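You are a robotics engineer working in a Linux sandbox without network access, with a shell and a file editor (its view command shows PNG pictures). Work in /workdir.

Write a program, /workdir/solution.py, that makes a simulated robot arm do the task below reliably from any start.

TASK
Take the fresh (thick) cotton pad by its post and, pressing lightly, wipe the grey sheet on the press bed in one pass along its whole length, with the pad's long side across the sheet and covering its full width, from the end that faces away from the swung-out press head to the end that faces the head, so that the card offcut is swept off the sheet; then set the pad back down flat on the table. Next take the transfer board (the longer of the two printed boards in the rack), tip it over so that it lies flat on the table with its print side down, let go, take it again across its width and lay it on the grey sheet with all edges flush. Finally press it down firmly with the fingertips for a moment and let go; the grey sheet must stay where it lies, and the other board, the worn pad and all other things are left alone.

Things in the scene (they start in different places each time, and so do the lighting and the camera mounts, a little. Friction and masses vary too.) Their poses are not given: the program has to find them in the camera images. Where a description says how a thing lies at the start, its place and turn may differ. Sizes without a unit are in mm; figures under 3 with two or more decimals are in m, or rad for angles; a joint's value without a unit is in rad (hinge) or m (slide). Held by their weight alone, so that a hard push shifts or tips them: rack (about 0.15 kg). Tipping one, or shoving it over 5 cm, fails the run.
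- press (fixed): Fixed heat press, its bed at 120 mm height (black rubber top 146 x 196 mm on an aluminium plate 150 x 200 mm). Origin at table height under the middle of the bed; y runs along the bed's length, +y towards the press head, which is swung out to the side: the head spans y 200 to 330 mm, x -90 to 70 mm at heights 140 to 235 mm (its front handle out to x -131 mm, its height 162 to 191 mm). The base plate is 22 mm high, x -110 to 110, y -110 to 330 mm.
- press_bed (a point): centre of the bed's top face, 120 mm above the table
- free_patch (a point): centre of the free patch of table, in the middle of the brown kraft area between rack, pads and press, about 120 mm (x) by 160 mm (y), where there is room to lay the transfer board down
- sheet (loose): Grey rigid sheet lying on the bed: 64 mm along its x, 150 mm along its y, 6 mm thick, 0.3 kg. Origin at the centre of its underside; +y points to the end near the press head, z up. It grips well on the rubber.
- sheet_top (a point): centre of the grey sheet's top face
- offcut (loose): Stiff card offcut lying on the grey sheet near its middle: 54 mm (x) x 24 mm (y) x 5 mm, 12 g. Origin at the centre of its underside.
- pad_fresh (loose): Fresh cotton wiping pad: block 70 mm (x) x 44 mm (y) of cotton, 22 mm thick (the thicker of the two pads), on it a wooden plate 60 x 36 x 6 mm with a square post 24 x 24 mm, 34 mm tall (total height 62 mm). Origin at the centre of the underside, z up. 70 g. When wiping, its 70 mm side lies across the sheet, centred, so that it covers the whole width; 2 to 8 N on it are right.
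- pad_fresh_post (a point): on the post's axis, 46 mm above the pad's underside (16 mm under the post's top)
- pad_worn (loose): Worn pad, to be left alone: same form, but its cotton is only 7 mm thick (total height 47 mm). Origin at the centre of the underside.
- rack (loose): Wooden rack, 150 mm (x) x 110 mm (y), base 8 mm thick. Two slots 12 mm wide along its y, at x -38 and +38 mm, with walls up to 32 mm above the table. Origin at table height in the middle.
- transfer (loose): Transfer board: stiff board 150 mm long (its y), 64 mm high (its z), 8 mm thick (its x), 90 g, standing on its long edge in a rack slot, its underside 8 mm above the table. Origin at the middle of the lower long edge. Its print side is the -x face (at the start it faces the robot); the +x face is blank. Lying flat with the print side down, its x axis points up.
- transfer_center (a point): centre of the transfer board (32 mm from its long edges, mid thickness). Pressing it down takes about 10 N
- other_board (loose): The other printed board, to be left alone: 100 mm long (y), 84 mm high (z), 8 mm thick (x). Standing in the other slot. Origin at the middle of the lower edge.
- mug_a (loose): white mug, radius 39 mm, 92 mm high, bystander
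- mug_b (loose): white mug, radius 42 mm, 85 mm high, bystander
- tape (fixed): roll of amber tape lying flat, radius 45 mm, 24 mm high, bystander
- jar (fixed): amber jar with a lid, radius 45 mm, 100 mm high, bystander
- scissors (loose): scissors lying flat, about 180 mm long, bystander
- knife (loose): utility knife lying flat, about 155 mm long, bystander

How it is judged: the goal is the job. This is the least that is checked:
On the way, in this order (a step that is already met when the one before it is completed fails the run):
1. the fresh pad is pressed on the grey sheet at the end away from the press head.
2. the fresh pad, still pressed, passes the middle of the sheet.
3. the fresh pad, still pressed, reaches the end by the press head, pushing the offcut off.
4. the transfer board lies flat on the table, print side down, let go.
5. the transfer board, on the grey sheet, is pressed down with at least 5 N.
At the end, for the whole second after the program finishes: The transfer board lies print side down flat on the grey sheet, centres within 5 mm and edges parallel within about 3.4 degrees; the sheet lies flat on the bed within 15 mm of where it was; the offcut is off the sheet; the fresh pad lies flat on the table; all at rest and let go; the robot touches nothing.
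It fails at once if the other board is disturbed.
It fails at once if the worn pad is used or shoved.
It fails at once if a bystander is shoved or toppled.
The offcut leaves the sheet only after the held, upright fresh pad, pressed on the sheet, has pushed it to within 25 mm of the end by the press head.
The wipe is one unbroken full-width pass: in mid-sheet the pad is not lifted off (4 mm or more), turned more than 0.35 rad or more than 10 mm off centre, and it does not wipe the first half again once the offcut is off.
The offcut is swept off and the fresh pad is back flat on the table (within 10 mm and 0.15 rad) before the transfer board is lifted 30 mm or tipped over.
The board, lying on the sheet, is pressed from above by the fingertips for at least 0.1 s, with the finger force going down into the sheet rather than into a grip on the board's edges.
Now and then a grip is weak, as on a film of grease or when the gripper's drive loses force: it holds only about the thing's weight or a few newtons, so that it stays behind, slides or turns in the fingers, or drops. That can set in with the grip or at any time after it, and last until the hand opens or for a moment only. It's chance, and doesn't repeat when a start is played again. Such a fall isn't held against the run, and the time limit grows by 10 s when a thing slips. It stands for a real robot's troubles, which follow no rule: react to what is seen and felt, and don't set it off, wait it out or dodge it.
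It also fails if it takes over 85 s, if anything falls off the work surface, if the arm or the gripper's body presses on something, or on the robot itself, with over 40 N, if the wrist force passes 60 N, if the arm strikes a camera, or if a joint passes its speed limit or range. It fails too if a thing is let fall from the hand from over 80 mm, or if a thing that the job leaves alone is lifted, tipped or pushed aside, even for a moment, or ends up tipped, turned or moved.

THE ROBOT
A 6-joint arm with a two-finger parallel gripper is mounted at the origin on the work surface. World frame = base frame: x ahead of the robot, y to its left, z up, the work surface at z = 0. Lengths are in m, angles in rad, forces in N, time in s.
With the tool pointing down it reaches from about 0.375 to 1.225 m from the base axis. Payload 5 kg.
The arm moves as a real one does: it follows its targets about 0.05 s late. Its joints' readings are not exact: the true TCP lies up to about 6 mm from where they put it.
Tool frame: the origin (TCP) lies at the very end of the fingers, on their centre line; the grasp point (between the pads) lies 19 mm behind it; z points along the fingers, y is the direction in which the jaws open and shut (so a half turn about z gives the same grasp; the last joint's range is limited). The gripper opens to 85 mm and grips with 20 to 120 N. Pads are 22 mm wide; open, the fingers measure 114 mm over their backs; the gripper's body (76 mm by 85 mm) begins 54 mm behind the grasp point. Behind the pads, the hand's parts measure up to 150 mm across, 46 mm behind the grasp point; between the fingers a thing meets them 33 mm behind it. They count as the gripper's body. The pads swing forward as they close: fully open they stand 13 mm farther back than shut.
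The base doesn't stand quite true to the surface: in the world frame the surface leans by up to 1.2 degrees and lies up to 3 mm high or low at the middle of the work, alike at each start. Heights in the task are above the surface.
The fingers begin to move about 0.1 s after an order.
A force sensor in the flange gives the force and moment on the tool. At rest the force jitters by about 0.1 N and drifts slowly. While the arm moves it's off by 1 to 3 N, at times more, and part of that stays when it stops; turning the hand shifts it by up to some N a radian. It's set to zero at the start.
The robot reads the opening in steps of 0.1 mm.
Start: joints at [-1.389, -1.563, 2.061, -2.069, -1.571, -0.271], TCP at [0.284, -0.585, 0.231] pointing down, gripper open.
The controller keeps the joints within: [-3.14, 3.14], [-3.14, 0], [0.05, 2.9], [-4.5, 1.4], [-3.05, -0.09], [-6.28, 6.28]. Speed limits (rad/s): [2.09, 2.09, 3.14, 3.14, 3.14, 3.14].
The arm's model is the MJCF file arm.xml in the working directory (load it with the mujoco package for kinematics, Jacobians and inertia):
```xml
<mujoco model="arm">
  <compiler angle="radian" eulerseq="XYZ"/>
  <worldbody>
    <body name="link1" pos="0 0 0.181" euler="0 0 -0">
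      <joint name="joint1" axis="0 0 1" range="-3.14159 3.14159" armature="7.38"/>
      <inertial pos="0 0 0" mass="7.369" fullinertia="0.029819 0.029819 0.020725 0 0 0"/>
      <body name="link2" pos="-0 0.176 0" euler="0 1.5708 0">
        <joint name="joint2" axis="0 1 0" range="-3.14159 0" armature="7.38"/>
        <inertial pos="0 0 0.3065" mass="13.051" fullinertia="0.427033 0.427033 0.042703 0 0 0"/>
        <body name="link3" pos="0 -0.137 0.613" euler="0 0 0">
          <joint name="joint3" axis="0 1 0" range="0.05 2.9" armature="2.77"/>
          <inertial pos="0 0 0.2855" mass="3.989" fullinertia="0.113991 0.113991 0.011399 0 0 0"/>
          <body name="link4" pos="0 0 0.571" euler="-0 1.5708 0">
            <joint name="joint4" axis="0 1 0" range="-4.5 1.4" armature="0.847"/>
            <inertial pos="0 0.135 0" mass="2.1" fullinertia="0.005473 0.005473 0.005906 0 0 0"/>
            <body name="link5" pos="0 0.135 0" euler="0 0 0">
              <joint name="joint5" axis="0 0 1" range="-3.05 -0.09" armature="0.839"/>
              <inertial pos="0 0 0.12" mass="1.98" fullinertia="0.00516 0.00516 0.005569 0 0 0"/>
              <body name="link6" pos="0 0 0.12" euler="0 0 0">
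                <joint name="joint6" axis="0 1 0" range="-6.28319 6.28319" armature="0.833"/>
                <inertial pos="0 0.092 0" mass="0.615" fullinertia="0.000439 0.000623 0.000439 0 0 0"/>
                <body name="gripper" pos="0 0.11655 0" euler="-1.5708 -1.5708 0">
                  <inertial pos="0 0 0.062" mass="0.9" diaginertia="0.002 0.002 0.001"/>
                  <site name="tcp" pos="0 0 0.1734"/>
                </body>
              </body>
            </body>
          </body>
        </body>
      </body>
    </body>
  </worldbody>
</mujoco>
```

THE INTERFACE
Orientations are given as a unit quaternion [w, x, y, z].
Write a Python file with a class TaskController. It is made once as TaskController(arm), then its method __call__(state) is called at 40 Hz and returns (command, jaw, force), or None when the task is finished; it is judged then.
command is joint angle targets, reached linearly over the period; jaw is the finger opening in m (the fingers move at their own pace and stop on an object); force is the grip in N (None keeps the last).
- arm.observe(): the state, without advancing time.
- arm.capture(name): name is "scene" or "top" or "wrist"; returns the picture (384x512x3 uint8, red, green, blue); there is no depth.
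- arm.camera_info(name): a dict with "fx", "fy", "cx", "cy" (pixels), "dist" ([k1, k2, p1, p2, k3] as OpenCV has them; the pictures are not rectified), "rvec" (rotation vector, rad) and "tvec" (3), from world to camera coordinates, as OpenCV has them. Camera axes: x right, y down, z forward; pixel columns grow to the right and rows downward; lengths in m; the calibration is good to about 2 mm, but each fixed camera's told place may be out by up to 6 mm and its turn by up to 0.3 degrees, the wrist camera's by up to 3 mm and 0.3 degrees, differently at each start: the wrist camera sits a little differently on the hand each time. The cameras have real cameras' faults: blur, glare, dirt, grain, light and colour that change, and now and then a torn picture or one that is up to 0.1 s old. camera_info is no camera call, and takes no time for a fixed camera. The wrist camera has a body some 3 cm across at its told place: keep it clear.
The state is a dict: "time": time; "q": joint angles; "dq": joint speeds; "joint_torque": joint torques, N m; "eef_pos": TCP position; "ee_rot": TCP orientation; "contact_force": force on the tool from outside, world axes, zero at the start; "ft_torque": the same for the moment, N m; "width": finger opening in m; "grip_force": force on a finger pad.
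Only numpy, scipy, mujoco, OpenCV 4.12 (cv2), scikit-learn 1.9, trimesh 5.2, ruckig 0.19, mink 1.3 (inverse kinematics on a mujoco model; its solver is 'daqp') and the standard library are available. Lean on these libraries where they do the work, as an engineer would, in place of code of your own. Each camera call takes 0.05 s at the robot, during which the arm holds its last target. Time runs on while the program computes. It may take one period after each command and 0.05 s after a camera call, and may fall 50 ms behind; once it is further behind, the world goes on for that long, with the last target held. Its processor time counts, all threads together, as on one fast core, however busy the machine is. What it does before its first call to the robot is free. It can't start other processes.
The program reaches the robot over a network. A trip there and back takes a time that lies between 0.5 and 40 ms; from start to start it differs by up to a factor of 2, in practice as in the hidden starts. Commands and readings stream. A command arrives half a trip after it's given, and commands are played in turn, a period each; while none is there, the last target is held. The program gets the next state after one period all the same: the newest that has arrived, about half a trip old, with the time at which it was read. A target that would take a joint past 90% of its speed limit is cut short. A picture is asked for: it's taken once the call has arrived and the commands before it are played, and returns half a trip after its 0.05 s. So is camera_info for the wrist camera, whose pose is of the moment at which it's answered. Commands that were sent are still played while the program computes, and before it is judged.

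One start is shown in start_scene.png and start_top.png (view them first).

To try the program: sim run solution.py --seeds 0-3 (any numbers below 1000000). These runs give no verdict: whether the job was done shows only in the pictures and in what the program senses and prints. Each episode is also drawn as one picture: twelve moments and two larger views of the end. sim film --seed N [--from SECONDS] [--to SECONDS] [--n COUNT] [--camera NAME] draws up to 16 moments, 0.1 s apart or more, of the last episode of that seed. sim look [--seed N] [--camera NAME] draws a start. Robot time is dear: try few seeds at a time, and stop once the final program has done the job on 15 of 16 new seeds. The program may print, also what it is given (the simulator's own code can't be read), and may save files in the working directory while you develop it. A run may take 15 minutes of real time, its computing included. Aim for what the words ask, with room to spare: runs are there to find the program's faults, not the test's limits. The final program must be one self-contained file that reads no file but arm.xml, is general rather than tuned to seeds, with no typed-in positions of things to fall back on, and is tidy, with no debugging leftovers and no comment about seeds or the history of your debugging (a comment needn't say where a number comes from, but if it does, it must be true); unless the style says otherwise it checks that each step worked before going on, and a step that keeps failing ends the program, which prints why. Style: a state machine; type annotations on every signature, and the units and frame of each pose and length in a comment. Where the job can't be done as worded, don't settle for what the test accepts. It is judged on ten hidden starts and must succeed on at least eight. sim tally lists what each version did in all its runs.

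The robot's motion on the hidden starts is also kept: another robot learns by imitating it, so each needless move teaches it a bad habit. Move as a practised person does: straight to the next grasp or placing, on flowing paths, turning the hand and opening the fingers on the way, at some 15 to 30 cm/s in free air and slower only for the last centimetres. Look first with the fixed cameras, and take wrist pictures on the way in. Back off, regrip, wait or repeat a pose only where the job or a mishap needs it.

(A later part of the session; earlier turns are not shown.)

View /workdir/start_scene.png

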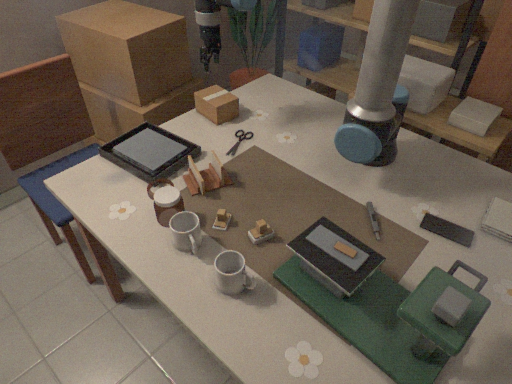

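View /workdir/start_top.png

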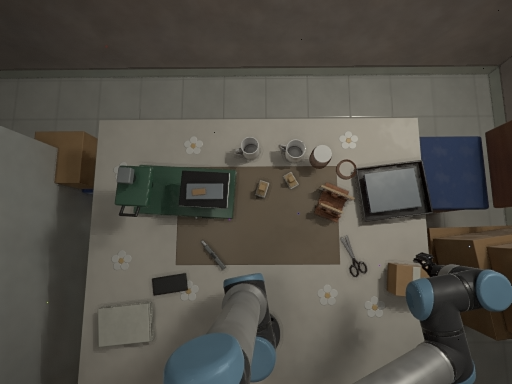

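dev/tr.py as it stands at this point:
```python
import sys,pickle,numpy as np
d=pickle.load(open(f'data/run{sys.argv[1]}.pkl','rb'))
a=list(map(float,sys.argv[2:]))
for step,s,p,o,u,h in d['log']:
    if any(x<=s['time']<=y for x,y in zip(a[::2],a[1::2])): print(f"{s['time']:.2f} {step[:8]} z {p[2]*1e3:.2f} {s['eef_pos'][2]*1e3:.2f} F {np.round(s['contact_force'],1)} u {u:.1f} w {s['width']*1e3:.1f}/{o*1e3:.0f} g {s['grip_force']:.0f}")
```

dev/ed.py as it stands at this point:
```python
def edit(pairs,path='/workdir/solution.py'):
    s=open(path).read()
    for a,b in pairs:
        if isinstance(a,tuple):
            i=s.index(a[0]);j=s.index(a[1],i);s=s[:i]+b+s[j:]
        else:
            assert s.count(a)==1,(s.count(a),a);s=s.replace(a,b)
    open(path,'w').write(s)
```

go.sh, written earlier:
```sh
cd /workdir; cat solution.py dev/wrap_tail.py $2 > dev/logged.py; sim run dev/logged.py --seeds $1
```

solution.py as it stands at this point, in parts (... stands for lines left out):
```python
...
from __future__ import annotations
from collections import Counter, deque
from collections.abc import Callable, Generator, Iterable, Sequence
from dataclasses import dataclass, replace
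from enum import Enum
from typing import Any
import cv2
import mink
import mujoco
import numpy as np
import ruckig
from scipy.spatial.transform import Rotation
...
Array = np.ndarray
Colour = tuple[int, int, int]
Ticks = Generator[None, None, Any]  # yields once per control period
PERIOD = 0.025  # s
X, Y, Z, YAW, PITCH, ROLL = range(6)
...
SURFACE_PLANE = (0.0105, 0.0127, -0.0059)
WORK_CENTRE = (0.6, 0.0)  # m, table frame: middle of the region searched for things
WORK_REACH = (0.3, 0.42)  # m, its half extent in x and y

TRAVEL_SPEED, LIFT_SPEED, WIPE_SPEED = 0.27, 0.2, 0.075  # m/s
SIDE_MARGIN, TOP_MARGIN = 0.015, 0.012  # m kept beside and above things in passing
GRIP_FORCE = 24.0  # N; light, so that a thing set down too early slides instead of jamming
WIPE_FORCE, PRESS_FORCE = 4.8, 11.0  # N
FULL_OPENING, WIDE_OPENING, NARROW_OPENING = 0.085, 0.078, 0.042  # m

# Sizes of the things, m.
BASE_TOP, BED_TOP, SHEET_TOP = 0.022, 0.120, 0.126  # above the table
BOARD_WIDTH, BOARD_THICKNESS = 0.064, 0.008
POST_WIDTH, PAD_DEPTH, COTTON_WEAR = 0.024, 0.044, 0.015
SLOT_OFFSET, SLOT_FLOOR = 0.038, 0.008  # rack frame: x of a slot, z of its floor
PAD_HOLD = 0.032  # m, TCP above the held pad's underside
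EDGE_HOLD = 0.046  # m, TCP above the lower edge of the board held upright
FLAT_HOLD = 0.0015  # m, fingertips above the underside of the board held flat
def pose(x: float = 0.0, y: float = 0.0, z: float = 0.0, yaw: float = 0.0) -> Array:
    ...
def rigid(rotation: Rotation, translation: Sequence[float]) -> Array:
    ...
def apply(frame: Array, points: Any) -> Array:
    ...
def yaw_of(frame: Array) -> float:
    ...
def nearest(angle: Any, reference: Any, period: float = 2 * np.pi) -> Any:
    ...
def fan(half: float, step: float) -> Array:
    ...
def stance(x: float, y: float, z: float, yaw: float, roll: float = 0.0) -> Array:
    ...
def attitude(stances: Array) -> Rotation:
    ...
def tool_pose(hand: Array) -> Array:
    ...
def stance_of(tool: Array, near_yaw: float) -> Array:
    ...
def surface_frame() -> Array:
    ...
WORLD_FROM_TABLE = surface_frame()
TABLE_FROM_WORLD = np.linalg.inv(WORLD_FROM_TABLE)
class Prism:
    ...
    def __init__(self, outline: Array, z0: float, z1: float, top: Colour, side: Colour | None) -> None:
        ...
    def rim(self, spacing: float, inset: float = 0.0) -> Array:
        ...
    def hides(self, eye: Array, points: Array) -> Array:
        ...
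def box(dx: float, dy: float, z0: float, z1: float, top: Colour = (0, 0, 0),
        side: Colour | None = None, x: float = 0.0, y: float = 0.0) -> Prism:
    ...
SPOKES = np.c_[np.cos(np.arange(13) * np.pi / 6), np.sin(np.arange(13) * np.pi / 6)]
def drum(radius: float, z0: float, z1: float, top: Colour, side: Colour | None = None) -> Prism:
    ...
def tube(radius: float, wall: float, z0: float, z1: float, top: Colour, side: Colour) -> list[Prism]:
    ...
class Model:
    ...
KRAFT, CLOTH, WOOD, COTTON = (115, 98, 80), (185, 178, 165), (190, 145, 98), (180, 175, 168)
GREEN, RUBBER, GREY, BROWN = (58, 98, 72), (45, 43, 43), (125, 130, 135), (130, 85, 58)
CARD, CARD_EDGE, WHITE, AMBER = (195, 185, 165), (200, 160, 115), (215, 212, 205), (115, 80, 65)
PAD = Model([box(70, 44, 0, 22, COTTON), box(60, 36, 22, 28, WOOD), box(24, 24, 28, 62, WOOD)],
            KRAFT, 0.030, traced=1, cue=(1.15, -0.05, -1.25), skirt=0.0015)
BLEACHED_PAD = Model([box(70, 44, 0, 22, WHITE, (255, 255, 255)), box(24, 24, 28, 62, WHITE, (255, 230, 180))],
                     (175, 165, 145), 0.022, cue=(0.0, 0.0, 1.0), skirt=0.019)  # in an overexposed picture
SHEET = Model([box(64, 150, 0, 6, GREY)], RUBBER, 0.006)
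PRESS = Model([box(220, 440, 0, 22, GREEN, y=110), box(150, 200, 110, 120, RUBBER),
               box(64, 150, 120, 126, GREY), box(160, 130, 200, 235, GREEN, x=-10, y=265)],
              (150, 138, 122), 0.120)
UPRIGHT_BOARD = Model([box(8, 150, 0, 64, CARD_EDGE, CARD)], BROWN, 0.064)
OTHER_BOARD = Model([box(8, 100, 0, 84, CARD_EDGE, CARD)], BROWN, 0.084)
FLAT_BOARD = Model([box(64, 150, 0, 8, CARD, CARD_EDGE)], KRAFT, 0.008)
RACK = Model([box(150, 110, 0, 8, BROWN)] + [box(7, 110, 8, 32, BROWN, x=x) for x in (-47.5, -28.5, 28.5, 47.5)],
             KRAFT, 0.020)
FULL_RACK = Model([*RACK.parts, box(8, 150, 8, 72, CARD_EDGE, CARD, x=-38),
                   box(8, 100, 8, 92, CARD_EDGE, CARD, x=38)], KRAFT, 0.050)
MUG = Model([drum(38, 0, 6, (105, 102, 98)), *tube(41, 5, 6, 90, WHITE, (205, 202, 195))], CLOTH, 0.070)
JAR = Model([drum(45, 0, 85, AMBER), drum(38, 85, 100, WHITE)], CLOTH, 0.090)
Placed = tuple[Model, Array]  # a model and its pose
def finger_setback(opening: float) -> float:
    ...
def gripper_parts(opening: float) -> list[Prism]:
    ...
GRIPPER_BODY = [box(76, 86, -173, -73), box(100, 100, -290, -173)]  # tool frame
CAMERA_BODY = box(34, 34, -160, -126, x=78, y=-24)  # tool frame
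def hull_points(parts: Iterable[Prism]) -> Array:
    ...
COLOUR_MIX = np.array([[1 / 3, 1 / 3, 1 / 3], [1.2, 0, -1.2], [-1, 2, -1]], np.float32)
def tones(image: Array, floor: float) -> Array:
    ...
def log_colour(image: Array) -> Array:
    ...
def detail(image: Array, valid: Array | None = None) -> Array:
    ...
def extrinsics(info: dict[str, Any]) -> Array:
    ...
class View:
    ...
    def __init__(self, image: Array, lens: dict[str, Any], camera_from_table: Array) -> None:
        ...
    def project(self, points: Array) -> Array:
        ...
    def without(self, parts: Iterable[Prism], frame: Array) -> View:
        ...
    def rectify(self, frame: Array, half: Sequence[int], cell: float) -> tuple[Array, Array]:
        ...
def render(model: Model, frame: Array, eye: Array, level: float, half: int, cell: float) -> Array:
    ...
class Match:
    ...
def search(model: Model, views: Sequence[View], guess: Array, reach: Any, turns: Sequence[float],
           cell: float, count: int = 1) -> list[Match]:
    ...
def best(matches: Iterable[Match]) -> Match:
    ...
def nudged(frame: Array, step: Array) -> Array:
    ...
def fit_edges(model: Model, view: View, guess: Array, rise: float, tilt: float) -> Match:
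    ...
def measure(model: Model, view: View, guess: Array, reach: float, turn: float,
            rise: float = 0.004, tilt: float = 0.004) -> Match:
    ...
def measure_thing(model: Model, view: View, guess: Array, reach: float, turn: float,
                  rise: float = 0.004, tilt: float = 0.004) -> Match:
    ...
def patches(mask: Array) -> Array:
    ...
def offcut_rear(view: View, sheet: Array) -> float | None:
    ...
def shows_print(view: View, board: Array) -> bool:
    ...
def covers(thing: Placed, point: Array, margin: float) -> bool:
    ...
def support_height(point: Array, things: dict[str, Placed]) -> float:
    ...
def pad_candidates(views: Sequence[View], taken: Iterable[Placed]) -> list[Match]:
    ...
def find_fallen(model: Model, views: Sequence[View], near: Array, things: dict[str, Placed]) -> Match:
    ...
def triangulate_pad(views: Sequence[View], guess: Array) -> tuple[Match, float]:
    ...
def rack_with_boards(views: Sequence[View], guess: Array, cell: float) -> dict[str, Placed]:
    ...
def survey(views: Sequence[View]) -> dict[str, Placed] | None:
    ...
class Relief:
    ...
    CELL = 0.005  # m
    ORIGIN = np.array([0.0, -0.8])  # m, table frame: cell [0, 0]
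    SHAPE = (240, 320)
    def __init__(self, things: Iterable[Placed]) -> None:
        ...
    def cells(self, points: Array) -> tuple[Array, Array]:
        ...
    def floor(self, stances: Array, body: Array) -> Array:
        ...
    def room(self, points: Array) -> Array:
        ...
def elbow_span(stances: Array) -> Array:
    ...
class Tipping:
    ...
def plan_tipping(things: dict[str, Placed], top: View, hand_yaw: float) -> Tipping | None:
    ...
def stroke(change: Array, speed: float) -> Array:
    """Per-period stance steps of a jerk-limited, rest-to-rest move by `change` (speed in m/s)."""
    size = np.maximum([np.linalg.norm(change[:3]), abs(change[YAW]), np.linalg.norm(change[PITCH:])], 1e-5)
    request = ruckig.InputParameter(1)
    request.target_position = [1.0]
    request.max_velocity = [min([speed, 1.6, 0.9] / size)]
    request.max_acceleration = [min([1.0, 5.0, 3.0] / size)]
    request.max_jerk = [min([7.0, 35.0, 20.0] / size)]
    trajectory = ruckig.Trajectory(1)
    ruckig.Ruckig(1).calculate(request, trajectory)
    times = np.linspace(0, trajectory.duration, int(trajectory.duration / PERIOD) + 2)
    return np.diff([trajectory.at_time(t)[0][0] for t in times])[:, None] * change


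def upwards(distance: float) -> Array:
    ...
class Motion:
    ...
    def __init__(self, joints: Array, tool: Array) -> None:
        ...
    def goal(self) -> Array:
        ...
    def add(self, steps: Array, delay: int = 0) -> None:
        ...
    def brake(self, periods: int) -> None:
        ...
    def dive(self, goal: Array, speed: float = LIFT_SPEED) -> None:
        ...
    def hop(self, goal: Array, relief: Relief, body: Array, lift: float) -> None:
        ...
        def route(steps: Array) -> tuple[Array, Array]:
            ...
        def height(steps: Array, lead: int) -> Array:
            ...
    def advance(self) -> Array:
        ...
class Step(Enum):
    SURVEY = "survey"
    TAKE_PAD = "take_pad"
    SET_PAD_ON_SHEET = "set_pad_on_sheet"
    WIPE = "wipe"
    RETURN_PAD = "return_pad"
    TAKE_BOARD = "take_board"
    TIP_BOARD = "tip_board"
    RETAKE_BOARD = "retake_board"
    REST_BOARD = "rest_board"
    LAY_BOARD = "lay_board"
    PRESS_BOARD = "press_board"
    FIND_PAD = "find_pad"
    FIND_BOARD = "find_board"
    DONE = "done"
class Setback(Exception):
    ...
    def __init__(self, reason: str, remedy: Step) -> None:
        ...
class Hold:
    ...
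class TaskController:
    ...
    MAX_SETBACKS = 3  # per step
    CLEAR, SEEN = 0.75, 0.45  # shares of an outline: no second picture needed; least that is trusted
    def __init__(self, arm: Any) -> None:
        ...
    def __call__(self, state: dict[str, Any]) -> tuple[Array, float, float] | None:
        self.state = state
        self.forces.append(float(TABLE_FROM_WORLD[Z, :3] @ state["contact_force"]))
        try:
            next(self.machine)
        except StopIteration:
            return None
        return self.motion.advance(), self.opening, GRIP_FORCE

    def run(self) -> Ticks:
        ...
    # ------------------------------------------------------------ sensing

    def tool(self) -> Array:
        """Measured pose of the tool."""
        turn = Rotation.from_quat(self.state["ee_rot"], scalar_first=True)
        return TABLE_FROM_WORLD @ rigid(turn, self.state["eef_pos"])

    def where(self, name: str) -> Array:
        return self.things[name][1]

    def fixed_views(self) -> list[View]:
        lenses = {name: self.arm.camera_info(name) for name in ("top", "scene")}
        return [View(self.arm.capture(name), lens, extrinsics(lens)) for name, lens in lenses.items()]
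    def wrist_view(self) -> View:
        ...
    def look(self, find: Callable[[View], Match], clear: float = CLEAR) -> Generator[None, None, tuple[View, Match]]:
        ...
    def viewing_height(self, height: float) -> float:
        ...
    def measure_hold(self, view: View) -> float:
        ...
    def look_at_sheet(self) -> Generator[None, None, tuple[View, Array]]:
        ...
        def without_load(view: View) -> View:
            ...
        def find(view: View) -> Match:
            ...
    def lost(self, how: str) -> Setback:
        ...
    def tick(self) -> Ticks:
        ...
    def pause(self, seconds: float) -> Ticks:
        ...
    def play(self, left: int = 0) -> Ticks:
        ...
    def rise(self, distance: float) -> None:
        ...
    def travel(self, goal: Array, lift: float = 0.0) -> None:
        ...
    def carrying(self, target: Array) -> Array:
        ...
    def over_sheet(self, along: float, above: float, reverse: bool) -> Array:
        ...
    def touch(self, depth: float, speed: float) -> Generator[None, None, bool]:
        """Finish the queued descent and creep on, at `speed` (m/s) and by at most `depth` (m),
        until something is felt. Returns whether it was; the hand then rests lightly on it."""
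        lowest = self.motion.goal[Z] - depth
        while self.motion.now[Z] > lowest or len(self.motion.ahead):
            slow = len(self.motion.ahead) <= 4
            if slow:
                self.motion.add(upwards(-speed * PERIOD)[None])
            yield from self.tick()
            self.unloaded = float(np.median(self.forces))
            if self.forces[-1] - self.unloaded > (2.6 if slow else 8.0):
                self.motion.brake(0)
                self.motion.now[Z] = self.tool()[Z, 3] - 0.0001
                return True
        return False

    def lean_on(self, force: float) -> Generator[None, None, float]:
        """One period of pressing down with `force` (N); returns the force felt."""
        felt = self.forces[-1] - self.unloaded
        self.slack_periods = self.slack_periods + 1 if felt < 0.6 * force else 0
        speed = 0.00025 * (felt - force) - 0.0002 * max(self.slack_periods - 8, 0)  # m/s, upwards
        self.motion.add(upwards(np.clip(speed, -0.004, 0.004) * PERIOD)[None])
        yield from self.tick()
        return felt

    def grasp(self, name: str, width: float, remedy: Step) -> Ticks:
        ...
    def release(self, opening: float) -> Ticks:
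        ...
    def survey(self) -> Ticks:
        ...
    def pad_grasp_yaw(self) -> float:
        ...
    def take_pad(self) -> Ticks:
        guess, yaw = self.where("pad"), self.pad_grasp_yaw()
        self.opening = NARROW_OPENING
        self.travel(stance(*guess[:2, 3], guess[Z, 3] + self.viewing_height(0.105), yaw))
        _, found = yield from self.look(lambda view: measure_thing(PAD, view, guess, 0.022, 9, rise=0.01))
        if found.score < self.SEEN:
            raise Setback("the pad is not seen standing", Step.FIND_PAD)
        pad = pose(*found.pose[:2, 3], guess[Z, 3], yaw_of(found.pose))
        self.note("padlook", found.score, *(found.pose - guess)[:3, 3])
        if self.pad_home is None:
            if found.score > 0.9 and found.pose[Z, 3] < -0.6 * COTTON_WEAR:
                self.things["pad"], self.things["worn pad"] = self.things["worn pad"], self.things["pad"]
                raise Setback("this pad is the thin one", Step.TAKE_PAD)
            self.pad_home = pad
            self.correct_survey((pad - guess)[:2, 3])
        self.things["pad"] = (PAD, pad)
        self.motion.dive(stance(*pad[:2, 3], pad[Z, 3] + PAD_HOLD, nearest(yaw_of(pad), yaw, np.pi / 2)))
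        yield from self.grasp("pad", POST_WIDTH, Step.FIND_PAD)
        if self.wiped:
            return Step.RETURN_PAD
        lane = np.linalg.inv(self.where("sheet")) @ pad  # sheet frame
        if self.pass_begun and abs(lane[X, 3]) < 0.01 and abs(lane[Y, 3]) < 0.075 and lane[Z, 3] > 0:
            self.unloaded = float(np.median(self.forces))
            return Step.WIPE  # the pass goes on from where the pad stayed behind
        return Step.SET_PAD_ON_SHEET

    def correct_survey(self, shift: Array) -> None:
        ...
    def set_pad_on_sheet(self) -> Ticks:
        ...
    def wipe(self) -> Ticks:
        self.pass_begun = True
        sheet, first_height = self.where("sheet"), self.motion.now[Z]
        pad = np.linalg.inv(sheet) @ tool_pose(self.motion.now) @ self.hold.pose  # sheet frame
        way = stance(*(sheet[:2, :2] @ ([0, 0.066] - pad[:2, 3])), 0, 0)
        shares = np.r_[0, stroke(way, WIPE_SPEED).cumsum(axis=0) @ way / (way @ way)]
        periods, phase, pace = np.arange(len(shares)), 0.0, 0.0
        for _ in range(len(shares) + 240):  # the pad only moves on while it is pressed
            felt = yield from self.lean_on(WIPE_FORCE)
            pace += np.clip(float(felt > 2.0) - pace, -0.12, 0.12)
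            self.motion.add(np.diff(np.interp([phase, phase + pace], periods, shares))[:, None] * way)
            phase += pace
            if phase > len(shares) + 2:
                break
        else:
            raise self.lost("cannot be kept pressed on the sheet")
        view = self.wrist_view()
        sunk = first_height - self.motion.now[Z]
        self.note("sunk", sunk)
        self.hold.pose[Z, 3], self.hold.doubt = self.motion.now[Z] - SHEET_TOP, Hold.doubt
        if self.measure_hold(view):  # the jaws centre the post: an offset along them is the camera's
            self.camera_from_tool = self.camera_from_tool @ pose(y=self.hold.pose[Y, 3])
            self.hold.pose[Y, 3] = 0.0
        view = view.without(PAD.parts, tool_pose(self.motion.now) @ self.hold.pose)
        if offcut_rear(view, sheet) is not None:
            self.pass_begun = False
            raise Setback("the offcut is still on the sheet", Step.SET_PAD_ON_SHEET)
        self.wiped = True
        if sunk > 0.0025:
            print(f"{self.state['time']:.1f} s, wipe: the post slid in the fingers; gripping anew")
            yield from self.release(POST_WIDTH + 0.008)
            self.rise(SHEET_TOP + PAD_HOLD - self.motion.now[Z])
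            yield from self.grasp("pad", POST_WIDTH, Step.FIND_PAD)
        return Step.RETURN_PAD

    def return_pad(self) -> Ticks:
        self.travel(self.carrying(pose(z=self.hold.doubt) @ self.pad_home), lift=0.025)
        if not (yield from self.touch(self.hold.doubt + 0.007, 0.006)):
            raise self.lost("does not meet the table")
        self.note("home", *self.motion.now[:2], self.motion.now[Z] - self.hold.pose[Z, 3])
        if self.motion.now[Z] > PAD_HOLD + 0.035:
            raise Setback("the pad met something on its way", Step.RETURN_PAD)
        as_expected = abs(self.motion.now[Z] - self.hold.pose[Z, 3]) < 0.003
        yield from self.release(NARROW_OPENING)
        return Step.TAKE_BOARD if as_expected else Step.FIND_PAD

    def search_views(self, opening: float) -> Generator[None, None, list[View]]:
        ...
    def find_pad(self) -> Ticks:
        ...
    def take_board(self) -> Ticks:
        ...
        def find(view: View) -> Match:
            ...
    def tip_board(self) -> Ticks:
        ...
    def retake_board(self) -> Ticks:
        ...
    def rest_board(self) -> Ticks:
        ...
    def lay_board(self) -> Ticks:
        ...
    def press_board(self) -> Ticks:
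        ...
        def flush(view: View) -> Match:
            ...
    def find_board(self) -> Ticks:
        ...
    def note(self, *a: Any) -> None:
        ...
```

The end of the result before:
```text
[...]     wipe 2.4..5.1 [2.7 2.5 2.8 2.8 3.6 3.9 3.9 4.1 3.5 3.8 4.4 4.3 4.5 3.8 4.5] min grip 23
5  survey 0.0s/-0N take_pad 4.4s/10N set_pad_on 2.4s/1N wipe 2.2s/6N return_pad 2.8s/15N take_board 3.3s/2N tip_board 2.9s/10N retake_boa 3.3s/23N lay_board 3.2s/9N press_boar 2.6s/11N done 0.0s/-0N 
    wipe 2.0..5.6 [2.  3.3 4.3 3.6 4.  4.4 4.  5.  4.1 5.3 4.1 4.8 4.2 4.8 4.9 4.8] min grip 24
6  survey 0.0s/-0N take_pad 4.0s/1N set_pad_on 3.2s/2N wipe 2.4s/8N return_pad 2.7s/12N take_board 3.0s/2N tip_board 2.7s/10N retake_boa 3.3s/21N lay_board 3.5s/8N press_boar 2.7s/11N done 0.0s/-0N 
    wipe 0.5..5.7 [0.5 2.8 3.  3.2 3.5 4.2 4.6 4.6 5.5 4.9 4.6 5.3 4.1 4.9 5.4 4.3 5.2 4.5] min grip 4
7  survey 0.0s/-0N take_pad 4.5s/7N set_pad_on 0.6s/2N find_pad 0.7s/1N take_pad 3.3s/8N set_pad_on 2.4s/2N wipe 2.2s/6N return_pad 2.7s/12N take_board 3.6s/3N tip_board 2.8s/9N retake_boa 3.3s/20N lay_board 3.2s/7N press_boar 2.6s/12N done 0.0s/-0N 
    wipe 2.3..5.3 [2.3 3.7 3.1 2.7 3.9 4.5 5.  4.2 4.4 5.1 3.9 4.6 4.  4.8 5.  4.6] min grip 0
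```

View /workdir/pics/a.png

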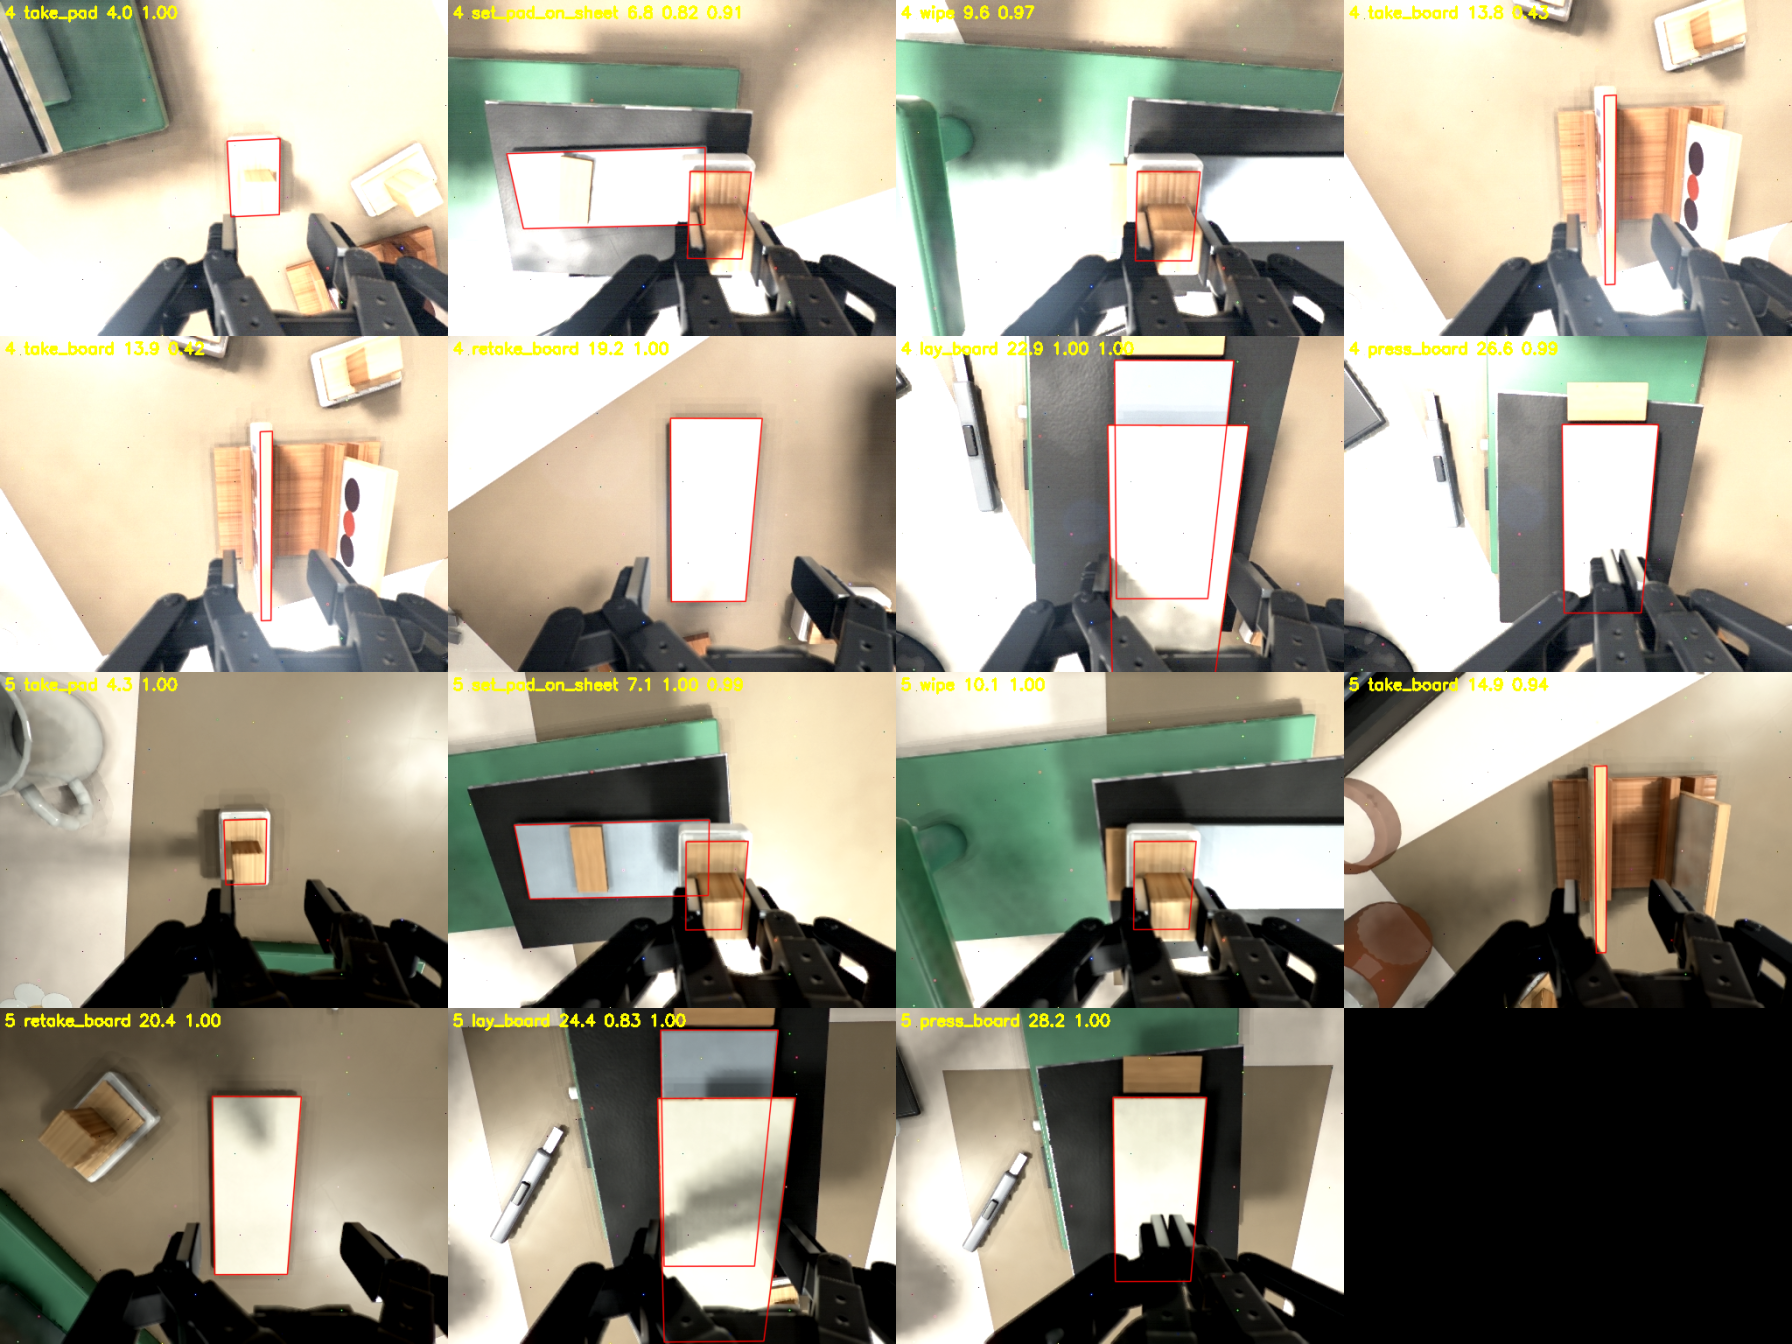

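```bash
cd /workdir; python - <<'E'
import pickle,numpy as np
for k in (6,7):
    d=pickle.load(open(f'data/run{k}.pkl','rb'))
    w=[l[1]['time'] for l in d['log'] if l[5] and l[1]['grip_force']<18];print(k,w[0],w[-1],len(w))
d=pickle.load(open('data/run4.pkl','rb'))
t=np.array([l[1]['time'] for l in d['log']]);dq=np.array([l[1]['dq'] for l in d['log']])/[2.09,2.09,3.14,3.14,3.14,3.14];i=abs(dq).max(1).argmax();print(t[i],d['log'][i][0],dq[i].round(2),max(l[1]['q'][2] for l in d['log']))
E
python dev/tr.py 7 5.3 6.1; python dev/tr.py 6 7.4 8.9 | awk 'NR%2'; python dev/tr.py 4 20.2 21.1; sim tally
```

```bash
cd /workdir; sim film --seed 4 --from 17.8 --to 20.3 --n 16 --camera scene
```

```text
6 5.6333 13.3083 300
7 5.725 6.15 18
16.2833 tip_board [-0.29 -0.07  0.    0.48  0.19 -0.82] 2.6875559909111666
5.30 take_pad z 32.00 32.75 F [-1.1 -2.  -0.5] u 0.0 w 42.0/0 g 0
5.33 take_pad z 32.00 32.76 F [-1. -2.  0.] u 0.0 w 42.0/0 g 0
5.35 take_pad z 32.00 32.82 F [-1.1 -1.9  0. ] u 0.0 w 41.4/0 g 0
5.38 take_pad z 32.00 32.90 F [-1.4 -1.9  0.1] u 0.0 w 38.5/0 g 0
5.40 take_pad z 32.00 32.97 F [-1.2 -2.  -0.5] u 0.0 w 34.9/0 g 0
5.42 take_pad z 32.00 33.02 F [-1.4 -2.1 -0.1] u 0.0 w 31.2/0 g 0
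5.45 take_pad z 32.00 33.05 F [-1.  -2.1 -0.3] u 0.0 w 27.5/0 g 0
5.47 take_pad z 32.00 33.07 F [-3.3 -2.7  7.3] u 0.0 w 23.7/0 g 7
5.50 take_pad z 32.00 33.20 F [-0.6 -2.1 -0.6] u 0.0 w 23.6/0 g 24
5.53 set_pad_ z 32.02 33.16 F [-0.9 -2.3  0.1] u 0.0 w 23.6/0 g 24
5.55 set_pad_ z 32.14 33.16 F [-0.6 -2.4 -0. ] u 0.0 w 23.6/0 g 24
5.58 set_pad_ z 32.49 33.16 F [-0.9 -2.4  0.4] u 0.0 w 23.6/0 g 24
5.60 set_pad_ z 33.16 33.16 F [-0.7 -2.4  0.1] u 0.0 w 23.6/0 g 24
5.62 set_pad_ z 34.27 33.18 F [-1.  -2.3 -0.7] u 0.0 w 23.6/0 g 24
5.65 set_pad_ z 35.91 33.24 F [-1.4 -2.3 -1.6] u 0.0 w 23.6/0 g 24
5.67 set_pad_ z 38.18 33.45 F [-1.2 -2.6 -1.9] u 0.0 w 23.6/0 g 24
5.70 set_pad_ z 41.07 33.95 F [-0.7 -2.5 -1.9] u 0.0 w 23.6/0 g 24
5.72 set_pad_ z 44.56 34.82 F [-0.9 -1.4 -1.8] u 0.0 w 23.7/0 g 18
5.75 set_pad_ z 48.57 36.18 F [-1.1 -1.5 -2.2] u 0.0 w 23.9/0 g 9
5.78 set_pad_ z 52.98 38.11 F [-1.4 -1.6 -1.9] u 0.0 w 23.9/0 g 7
5.80 set_pad_ z 57.69 40.67 F [-1.7 -2.6 -1.9] u 0.0 w 23.9/0 g 6
5.83 set_pad_ z 62.60 43.85 F [-1.6 -2.3 -0.8] u 0.0 w 23.9/0 g 5
5.85 set_pad_ z 67.58 47.61 F [-0.6 -2.6 -0.4] u 0.0 w 23.9/0 g 4
5.88 set_pad_ z 72.57 51.85 F [-2.1 -2.7 -0.8] u 0.0 w 23.9/0 g 3
5.90 set_pad_ z 77.56 56.47 F [-1.9 -2.4 -0.6] u 0.0 w 23.9/0 g 3
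5.92 set_pad_ z 82.55 61.36 F [-2.1 -2.6 -0.8] u 0.0 w 23.9/0 g 2
5.95 set_pad_ z 87.54 66.39 F [-2.  -2.1  0.2] u 0.0 w 21.4/0 g 0
5.97 set_pad_ z 91.91 71.47 F [-1.5 -2.2 -0.1] u 0.0 w 17.4/0 g 0
6.00 set_pad_ z 95.65 76.56 F [-1.3 -2.4 -0.3] u 0.0 w 13.4/0 g 0
6.03 set_pad_ z 98.77 81.63 F [-1.6 -2.5 -0.6] u 0.0 w 9.3/0 g 0
6.05 set_pad_ z 101.26 86.60 F [-0.7 -2.7  0.4] u 0.0 w 5.3/0 g 0
6.08 set_pad_ z 103.13 91.28 F [-1.6 -2.6  1.6] u 0.0 w 1.5/0 g 0
6.10 set_pad_ z 104.38 95.44 F [-2.2 -1.8  1.3] u 0.0 w 0.2/0 g 0
7.41 set_pad_ z 158.60 161.18 F [-0.3 -2.1 -1.5] u -1.0 w 23.9/0 g 9
7.46 set_pad_ z 158.30 161.01 F [-0.7 -2.3 -1.2] u -1.0 w 23.9/0 g 9
7.51 set_pad_ z 158.00 160.82 F [-0.4 -2.5 -1.1] u -1.0 w 23.9/0 g 9
7.56 set_pad_ z 157.70 160.62 F [-0.5 -2.2  0.5] u -0.9 w 23.9/0 g 9
7.61 set_pad_ z 157.40 160.40 F [-0.4 -2.1  0.7] u -0.9 w 23.9/0 g 9
7.66 set_pad_ z 157.10 160.14 F [-0.3 -2.1  0.6] u -0.9 w 23.9/0 g 9
7.71 set_pad_ z 156.80 159.83 F [-0.3 -2.   0.9] u -0.9 w 23.9/0 g 9
7.76 set_pad_ z 156.50 159.54 F [-0.4 -1.9  0.8] u -0.8 w 23.9/0 g 9
7.81 set_pad_ z 156.20 159.25 F [-0.6 -2.2  0.7] u -0.7 w 23.9/0 g 9
7.86 set_pad_ z 155.90 158.95 F [-0.4 -2.   0.7] u -0.6 w 23.9/0 g 9
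7.91 set_pad_ z 155.60 158.65 F [-0.2 -2.1  0.6] u -0.4 w 23.9/0 g 9
7.96 set_pad_ z 155.30 158.35 F [-0.3 -2.1  0.7] u 0.0 w 23.9/0 g 9
8.01 set_pad_ z 155.00 158.04 F [-0.3 -2.   0.6] u 0.3 w 23.9/0 g 9
8.06 set_pad_ z 154.70 157.75 F [-0.2 -2.   0.9] u 0.5 w 23.9/0 g 9
8.11 set_pad_ z 154.40 157.45 F [-0.2 -2.1  1. ] u 0.6 w 23.9/0 g 9
8.16 set_pad_ z 154.10 157.15 F [-0.4 -2.   0.3] u 0.6 w 23.9/0 g 9
8.21 set_pad_ z 153.80 156.85 F [-0.7 -2.4  0.3] u 0.6 w 23.9/0 g 9
8.26 set_pad_ z 153.50 156.54 F [-0.8 -1.9  0.7] u 0.6 w 23.9/0 g 9
8.31 set_pad_ z 153.20 156.25 F [-0.5 -2.1  0.7] u 0.7 w 23.9/0 g 9
8.36 wipe z 153.72 156.10 F [-1.5 -1.6  6.8] u 0.7 w 24.0/0 g 10
8.41 wipe z 153.75 156.11 F [-0.8 -1.6  6.9] u 0.7 w 24.0/0 g 9
8.46 wipe z 153.68 156.22 F [-0.4 -2.5  0.2] u 0.7 w 24.0/0 g 4
8.51 wipe z 153.62 156.21 F [-0.1 -2.7  0.4] u 0.7 w 24.0/0 g 5
8.56 wipe z 153.57 156.18 F [-0.4 -2.8  1.8] u 0.7 w 24.0/0 g 5
8.61 wipe z 153.53 156.16 F [-0.8 -3.   2.6] u 0.7 w 24.0/0 g 7
8.66 wipe z 153.49 156.15 F [-1.1 -2.7  3.4] u 0.7 w 24.0/0 g 9
8.71 wipe z 153.46 156.14 F [-1.  -2.8  3.7] u 0.7 w 24.0/0 g 9
8.76 wipe z 153.44 156.14 F [-0.6 -3.1  3.7] u 0.7 w 24.0/0 g 9
8.81 wipe z 153.42 156.13 F [-0.  -3.9  3.5] u 0.7 w 24.0/0 g 9
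8.86 wipe z 153.40 156.15 F [ 0.2 -4.2  3.4] u 0.7 w 24.0/0 g 9
20.22 retake_b z -10.05 -12.96 F [  1.2 -12.4   0.3] u 0.0 w 78.0/78 g 0
20.24 retake_b z -10.14 -13.04 F [  1.2 -12.4   0.2] u 0.1 w 78.0/78 g 0
20.27 retake_b z -10.22 -13.11 F [  1.3 -12.3  -0. ] u 0.1 w 78.0/78 g 0
20.29 retake_b z -10.31 -13.19 F [  1.3 -12.5   0. ] u 0.1 w 78.0/78 g 0
20.32 retake_b z -10.40 -13.28 F [  1.4 -12.6   0.2] u 0.1 w 78.0/78 g 0
20.34 retake_b z -10.49 -13.36 F [  1.4 -12.7   0.2] u 0.2 w 78.0/78 g 0
20.37 retake_b z -10.57 -13.45 F [  1.2 -12.9   0.3] u 0.3 w 78.0/78 g 0
20.39 retake_b z -10.66 -13.54 F [  1.4 -12.7   0.3] u 0.3 w 78.0/78 g 0
20.42 retake_b z -10.75 -13.62 F [  1.4 -12.7   0.1] u 0.3 w 78.0/78 g 0
20.44 retake_b z -10.84 -13.71 F [  1.7 -12.5   0.1] u 0.3 w 78.0/78 g 0
20.47 retake_b z -10.92 -13.79 F [  1.5 -12.9  -0. ] u 0.2 w 78.0/78 g 0
20.49 retake_b z -11.01 -13.88 F [  1.4 -12.7  -0.2] u 0.2 w 78.0/78 g 0
20.52 retake_b z -10.32 -13.97 F [  0.2 -12.1   4.1] u 0.2 w 78.0/78 g 2
20.54 retake_b z -10.21 -14.03 F [ -1.8 -10.3  10.4] u 0.2 w 78.0/78 g 5
20.57 retake_b z -9.90 -14.08 F [-5.  -7.3 20. ] u 0.2 w 78.0/78 g 10
20.59 retake_b z -9.33 -13.97 F [  0.1 -10.    4.8] u 0.2 w 78.0/78 g 3
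20.62 retake_b z -8.57 -13.71 F [  1.9 -12.5  -0.1] u 0.2 w 78.0/78 g 0
20.64 retake_b z -7.71 -13.45 F [  1.9 -13.1  -0.5] u 0.2 w 78.0/78 g 0
20.67 retake_b z -6.85 -13.10 F [  1.8 -12.6  -0.9] u 0.2 w 78.0/78 g 0
20.69 retake_b z -6.09 -12.58 F [  1.8 -12.6  -0.7] u 0.2 w 78.0/78 g 0
20.72 retake_b z -5.52 -11.89 F [  1.5 -12.6  -0.9] u 0.2 w 78.0/78 g 0
20.74 retake_b z -5.21 -11.09 F [  0.8 -12.7  -0.7] u 0.2 w 78.0/78 g 0
20.77 retake_b z -5.10 -10.24 F [  0.8 -12.4  -0.2] u 0.2 w 78.0/0 g 0
20.79 retake_b z -5.08 -9.47 F [  1.2 -12.8   0.1] u 0.2 w 78.0/0 g 0
20.82 retake_b z -5.08 -8.86 F [  1.  -12.8   0.2] u 0.2 w 78.0/0 g 0
20.84 retake_b z -5.08 -8.46 F [  1.3 -13.    0.3] u 0.2 w 78.0/0 g 0
20.87 retake_b z -5.08 -8.26 F [  1.2 -12.7  -0. ] u 0.2 w 78.0/0 g 0
20.89 retake_b z -5.08 -8.20 F [  1.1 -13.   -0.2] u 0.2 w 78.0/0 g 0
20.92 retake_b z -5.08 -8.18 F [  0.9 -12.6  -0.5] u 0.2 w 76.6/0 g 0
20.94 retake_b z -5.08 -8.21 F [  1.1 -13.   -0.5] u 0.2 w 73.5/0 g 0
20.97 retake_b z -5.08 -8.24 F [  1.2 -12.8  -0.6] u 0.2 w 70.0/0 g 0
20.99 retake_b z -5.08 -8.26 F [  1.1 -12.7  -0.4] u 0.2 w 66.5/0 g 0
21.02 retake_b z -5.08 -8.26 F [-8.  -8.6 32.4] u 0.2 w 63.4/0 g 23
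21.04 retake_b z -5.08 -8.14 F [-2.8 -9.8 14. ] u 0.2 w 63.3/0 g 23
21.07 lay_boar z -5.06 -8.12 F [ -2.4 -10.4  11.9] u 0.2 w 63.3/0 g 23
21.09 lay_boar z -4.94 -8.12 F [ -2.1 -10.6  11.5] u 0.2 w 63.3/0 g 23
version 1, dev/cap.py: 2 runs, on seeds 0-1; peak wrist force 0 N, highest fall 0 mm, largest shift of a thing to be left alone 0 mm
version 2, dev/cap.py: 14 runs, on seeds 2-15; peak wrist force 0 N, highest fall 0 mm, largest shift of a thing to be left alone 0 mm
version 3, dev/explore.py: 1 runs, on seeds 3; peak wrist force 48 N, highest fall 38 mm, largest shift of a thing to be left alone 0 mm
version 4, dev/logged.py: 3 runs, on seeds 0-2; peak wrist force 26 N, highest fall 0 mm, largest shift of a thing to be left alone 0 mm
version 5, dev/logged.py: 1 runs, on seeds 0; peak wrist force 2 N, highest fall 0 mm, largest shift of a thing to be left alone 0 mm
version 6, dev/logged.py: 4 runs, on seeds 0,3-5; peak wrist force 20 N, highest fall 56 mm, largest shift of a thing to be left alone 0 mm
The program as it stands hasn't run.
```

```text
picture: /workdir/pics/part_0_4.png
```

View /workdir/pics/part_0_4.png

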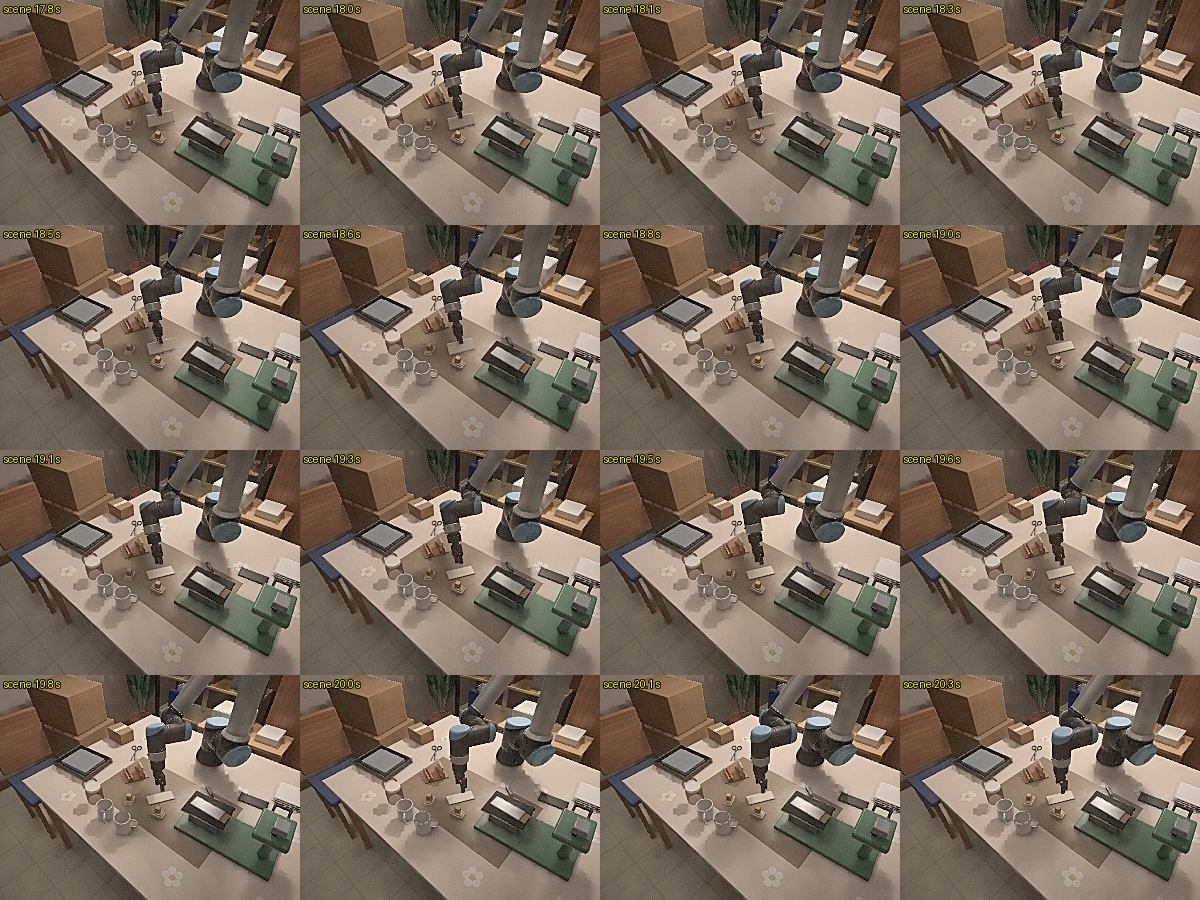

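```bash
cd /workdir; cat > dev/e5.py <<'E'
from ed import edit
edit([
('WIPE_FORCE, PRESS_FORCE = 4.8, 11.0','WIPE_FORCE, PRESS_FORCE = 5.0, 11.0'),
('''    size = np.maximum([np.linalg.norm(change[:3]), abs(change[YAW]), np.linalg.norm(change[PITCH:])], 1e-5)''',
'''    tilt = np.linalg.norm(change[PITCH:])
    size = np.maximum([np.linalg.norm(change[:3]), abs(change[YAW]) + tilt / 2, tilt], 1e-5)'''),
('''        return self.motion.advance(), self.opening, GRIP_FORCE
''','''        return self.motion.advance(), self.opening, GRIP_FORCE * (3 if self.grip_is_weak() else 1)
'''),
('''    def where(self''','''    def grip_is_weak(self) -> bool:
        return self.hold is not None and self.state["grip_force"] < GRIP_FORCE / 2

    def where(self'''),
('''            self.unloaded = float(np.median(self.forces))
            if self.forces[-1] - self.unloaded > (2.6''','''            if self.motion.now[Z] > lowest + depth - 0.0005:
                self.unloaded = float(np.median(self.forces))
            if self.forces[-1] - self.unloaded > (2.6'''),
('speed = 0.00025 * (felt','speed = 0.00035 * (felt'),
('        sheet, first_height = self.where("sheet"), self.motion.now[Z]\n','        sheet = self.where("sheet")\n'),
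('float(felt > 2.0) - pace','float(felt > (2.0 if pace > 0.5 else 3.5)) - pace'),
('''        sunk = first_height - self.motion.now[Z]
        self.note("sunk", sunk)
''','''        slid = self.motion.now[Z] - SHEET_TOP - PAD_HOLD
        self.note("slid", slid)
'''),
('if sunk > 0.0025:','if abs(slid) > 0.0025 or self.grip_is_weak():'),
('wipe: the post slid in the fingers; gripping anew','wipe: the grip on the post is poor; gripping anew'),
('yield from self.release(POST_WIDTH + 0.008)\n','yield from self.release(NARROW_OPENING)\n            yield from self.pause(0.1)\n'),
])
E
(cd dev; python e5.py)
cat > dev/inj_drop.py <<'E'
import json
_PLAN=json.load(open('dev/drop.json'))   # {step: seconds after the step began}
_S=dict(step=None,t=0,until=-1,w=0)
def INJECT(s,st,r):
    if s.step.value!=_S['step']: _S.update(step=s.step.value,t=st['time'])
    if s.hold and _S['step'] in _PLAN and st['time']-_S['t']>_PLAN[_S['step']]:
        del _PLAN[_S['step']];_S.update(until=st['time']+.25,w=st['width']+.003);print('    DROP',_S['step'],round(st['time'],1),s.motion.now.round(3))
    return (r[0],_S['w'],r[2]) if st['time']<_S['until'] else r
E
echo '{"set_pad_on_sheet":0.8,"tip_board":0.3,"lay_board":0.8}' > dev/drop.json; bash dev/go.sh 6-7 dev/inj_drop.py
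```

```text
seed 6: ran (27.4 s, 2.27 s of it while the program computed)
  peaks (forces smoothed over 0.04 s; joint_speed as a share of its limit): {'wrist_N': 2.2, 'joint_speed': 0.53}
  printed:
        padlook [988.5, 6.0, 4.8, 0.9]
        DROP set_pad_on_sheet 6.2 [ 0.604  0.035  0.166  0.389  0.    -0.   ]
    6.6 s, set_pad_on_sheet: the pad slipped from the fingers
        findpad [324.7, 517.3, 132.3, 126.0]
        padlook [679.2, -15.3, -0.2, -1.4]
    11.7 s, take_pad: the fingers shut to 0 mm, not on the pad
        findpad [315.4, 512.9, 129.1, 126.0]
        padlook [704.9, -11.9, 3.1, -0.9]
    16.2 s, take_pad: the fingers shut to 0 mm, not on the pad
        findpad [303.3, 514.1, 129.3, 126.0]
        padlook [729.5, -12.4, 2.9, -0.4]
    21.0 s, take_pad: the fingers shut to 0 mm, not on the pad
        findpad [317.7, 512.7, 129.2, 126.0]
        padlook [696.7, -12.1, 3.3, -0.5]
    25.9 s, take_pad: the fingers shut to 0 mm, not on the pad
    giving up in take_pad: the fingers shut to 0 mm, not on the pad
        log 8
seed 7: ran (40.29 s, 3.07 s of it while the program computed)
  peaks (forces smoothed over 0.04 s; joint_speed as a share of its limit): {'wrist_N': 8.8, 'joint_speed': 0.67}
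  printed:
        padlook [1000.0, 3.6, 4.9, -2.1]
        DROP set_pad_on_sheet 5.8 [ 0.588 -0.036  0.166  0.713 -0.    -0.   ]
    6.3 s, set_pad_on_sheet: the pad slipped from the fingers
        findpad [543.8, 568.6, -7.3, 0.0]
        padlook [1000.0, -1.4, 0.1, -1.2]
        offcut [6.0, 4.0]
        pad [563.6, 82.9, 0.6, 1.6, -0.3, -0.6, 32.0]
        slid [0.3]
        home [596.7, -67.2, -0.5]
        rack [638.6, 0.9, -10.4, -2.0]
        DROP tip_board 24.2 [ 0.51  -0.28   0.079  1.781  0.    -0.   ]
    24.6 s, tip_board: the board slipped from the fingers
        findboard [365.7, 540.0, -241.1, 0.0]
        inslot [284.2]
    28.0 s, retake_board: the board is not seen lying flat
        findboard [310.9, 448.0, -264.1, 0.0]
    31.8 s, retake_board: the board is not seen lying flat
        findboard [285.1, 305.0, -387.1, 0.0]
    35.5 s, retake_board: the board is not seen lying flat
        findboard [327.7, 373.0, -392.1, 0.0]
    38.6 s, retake_board: the board is not seen lying flat
    giving up in retake_board: the board is not seen lying flat
        log 9
seed 6 drawn, picture: /workdir/pics/film_27_6.png
seed 7 drawn, picture: /workdir/pics/film_27_7.png
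2 run
```

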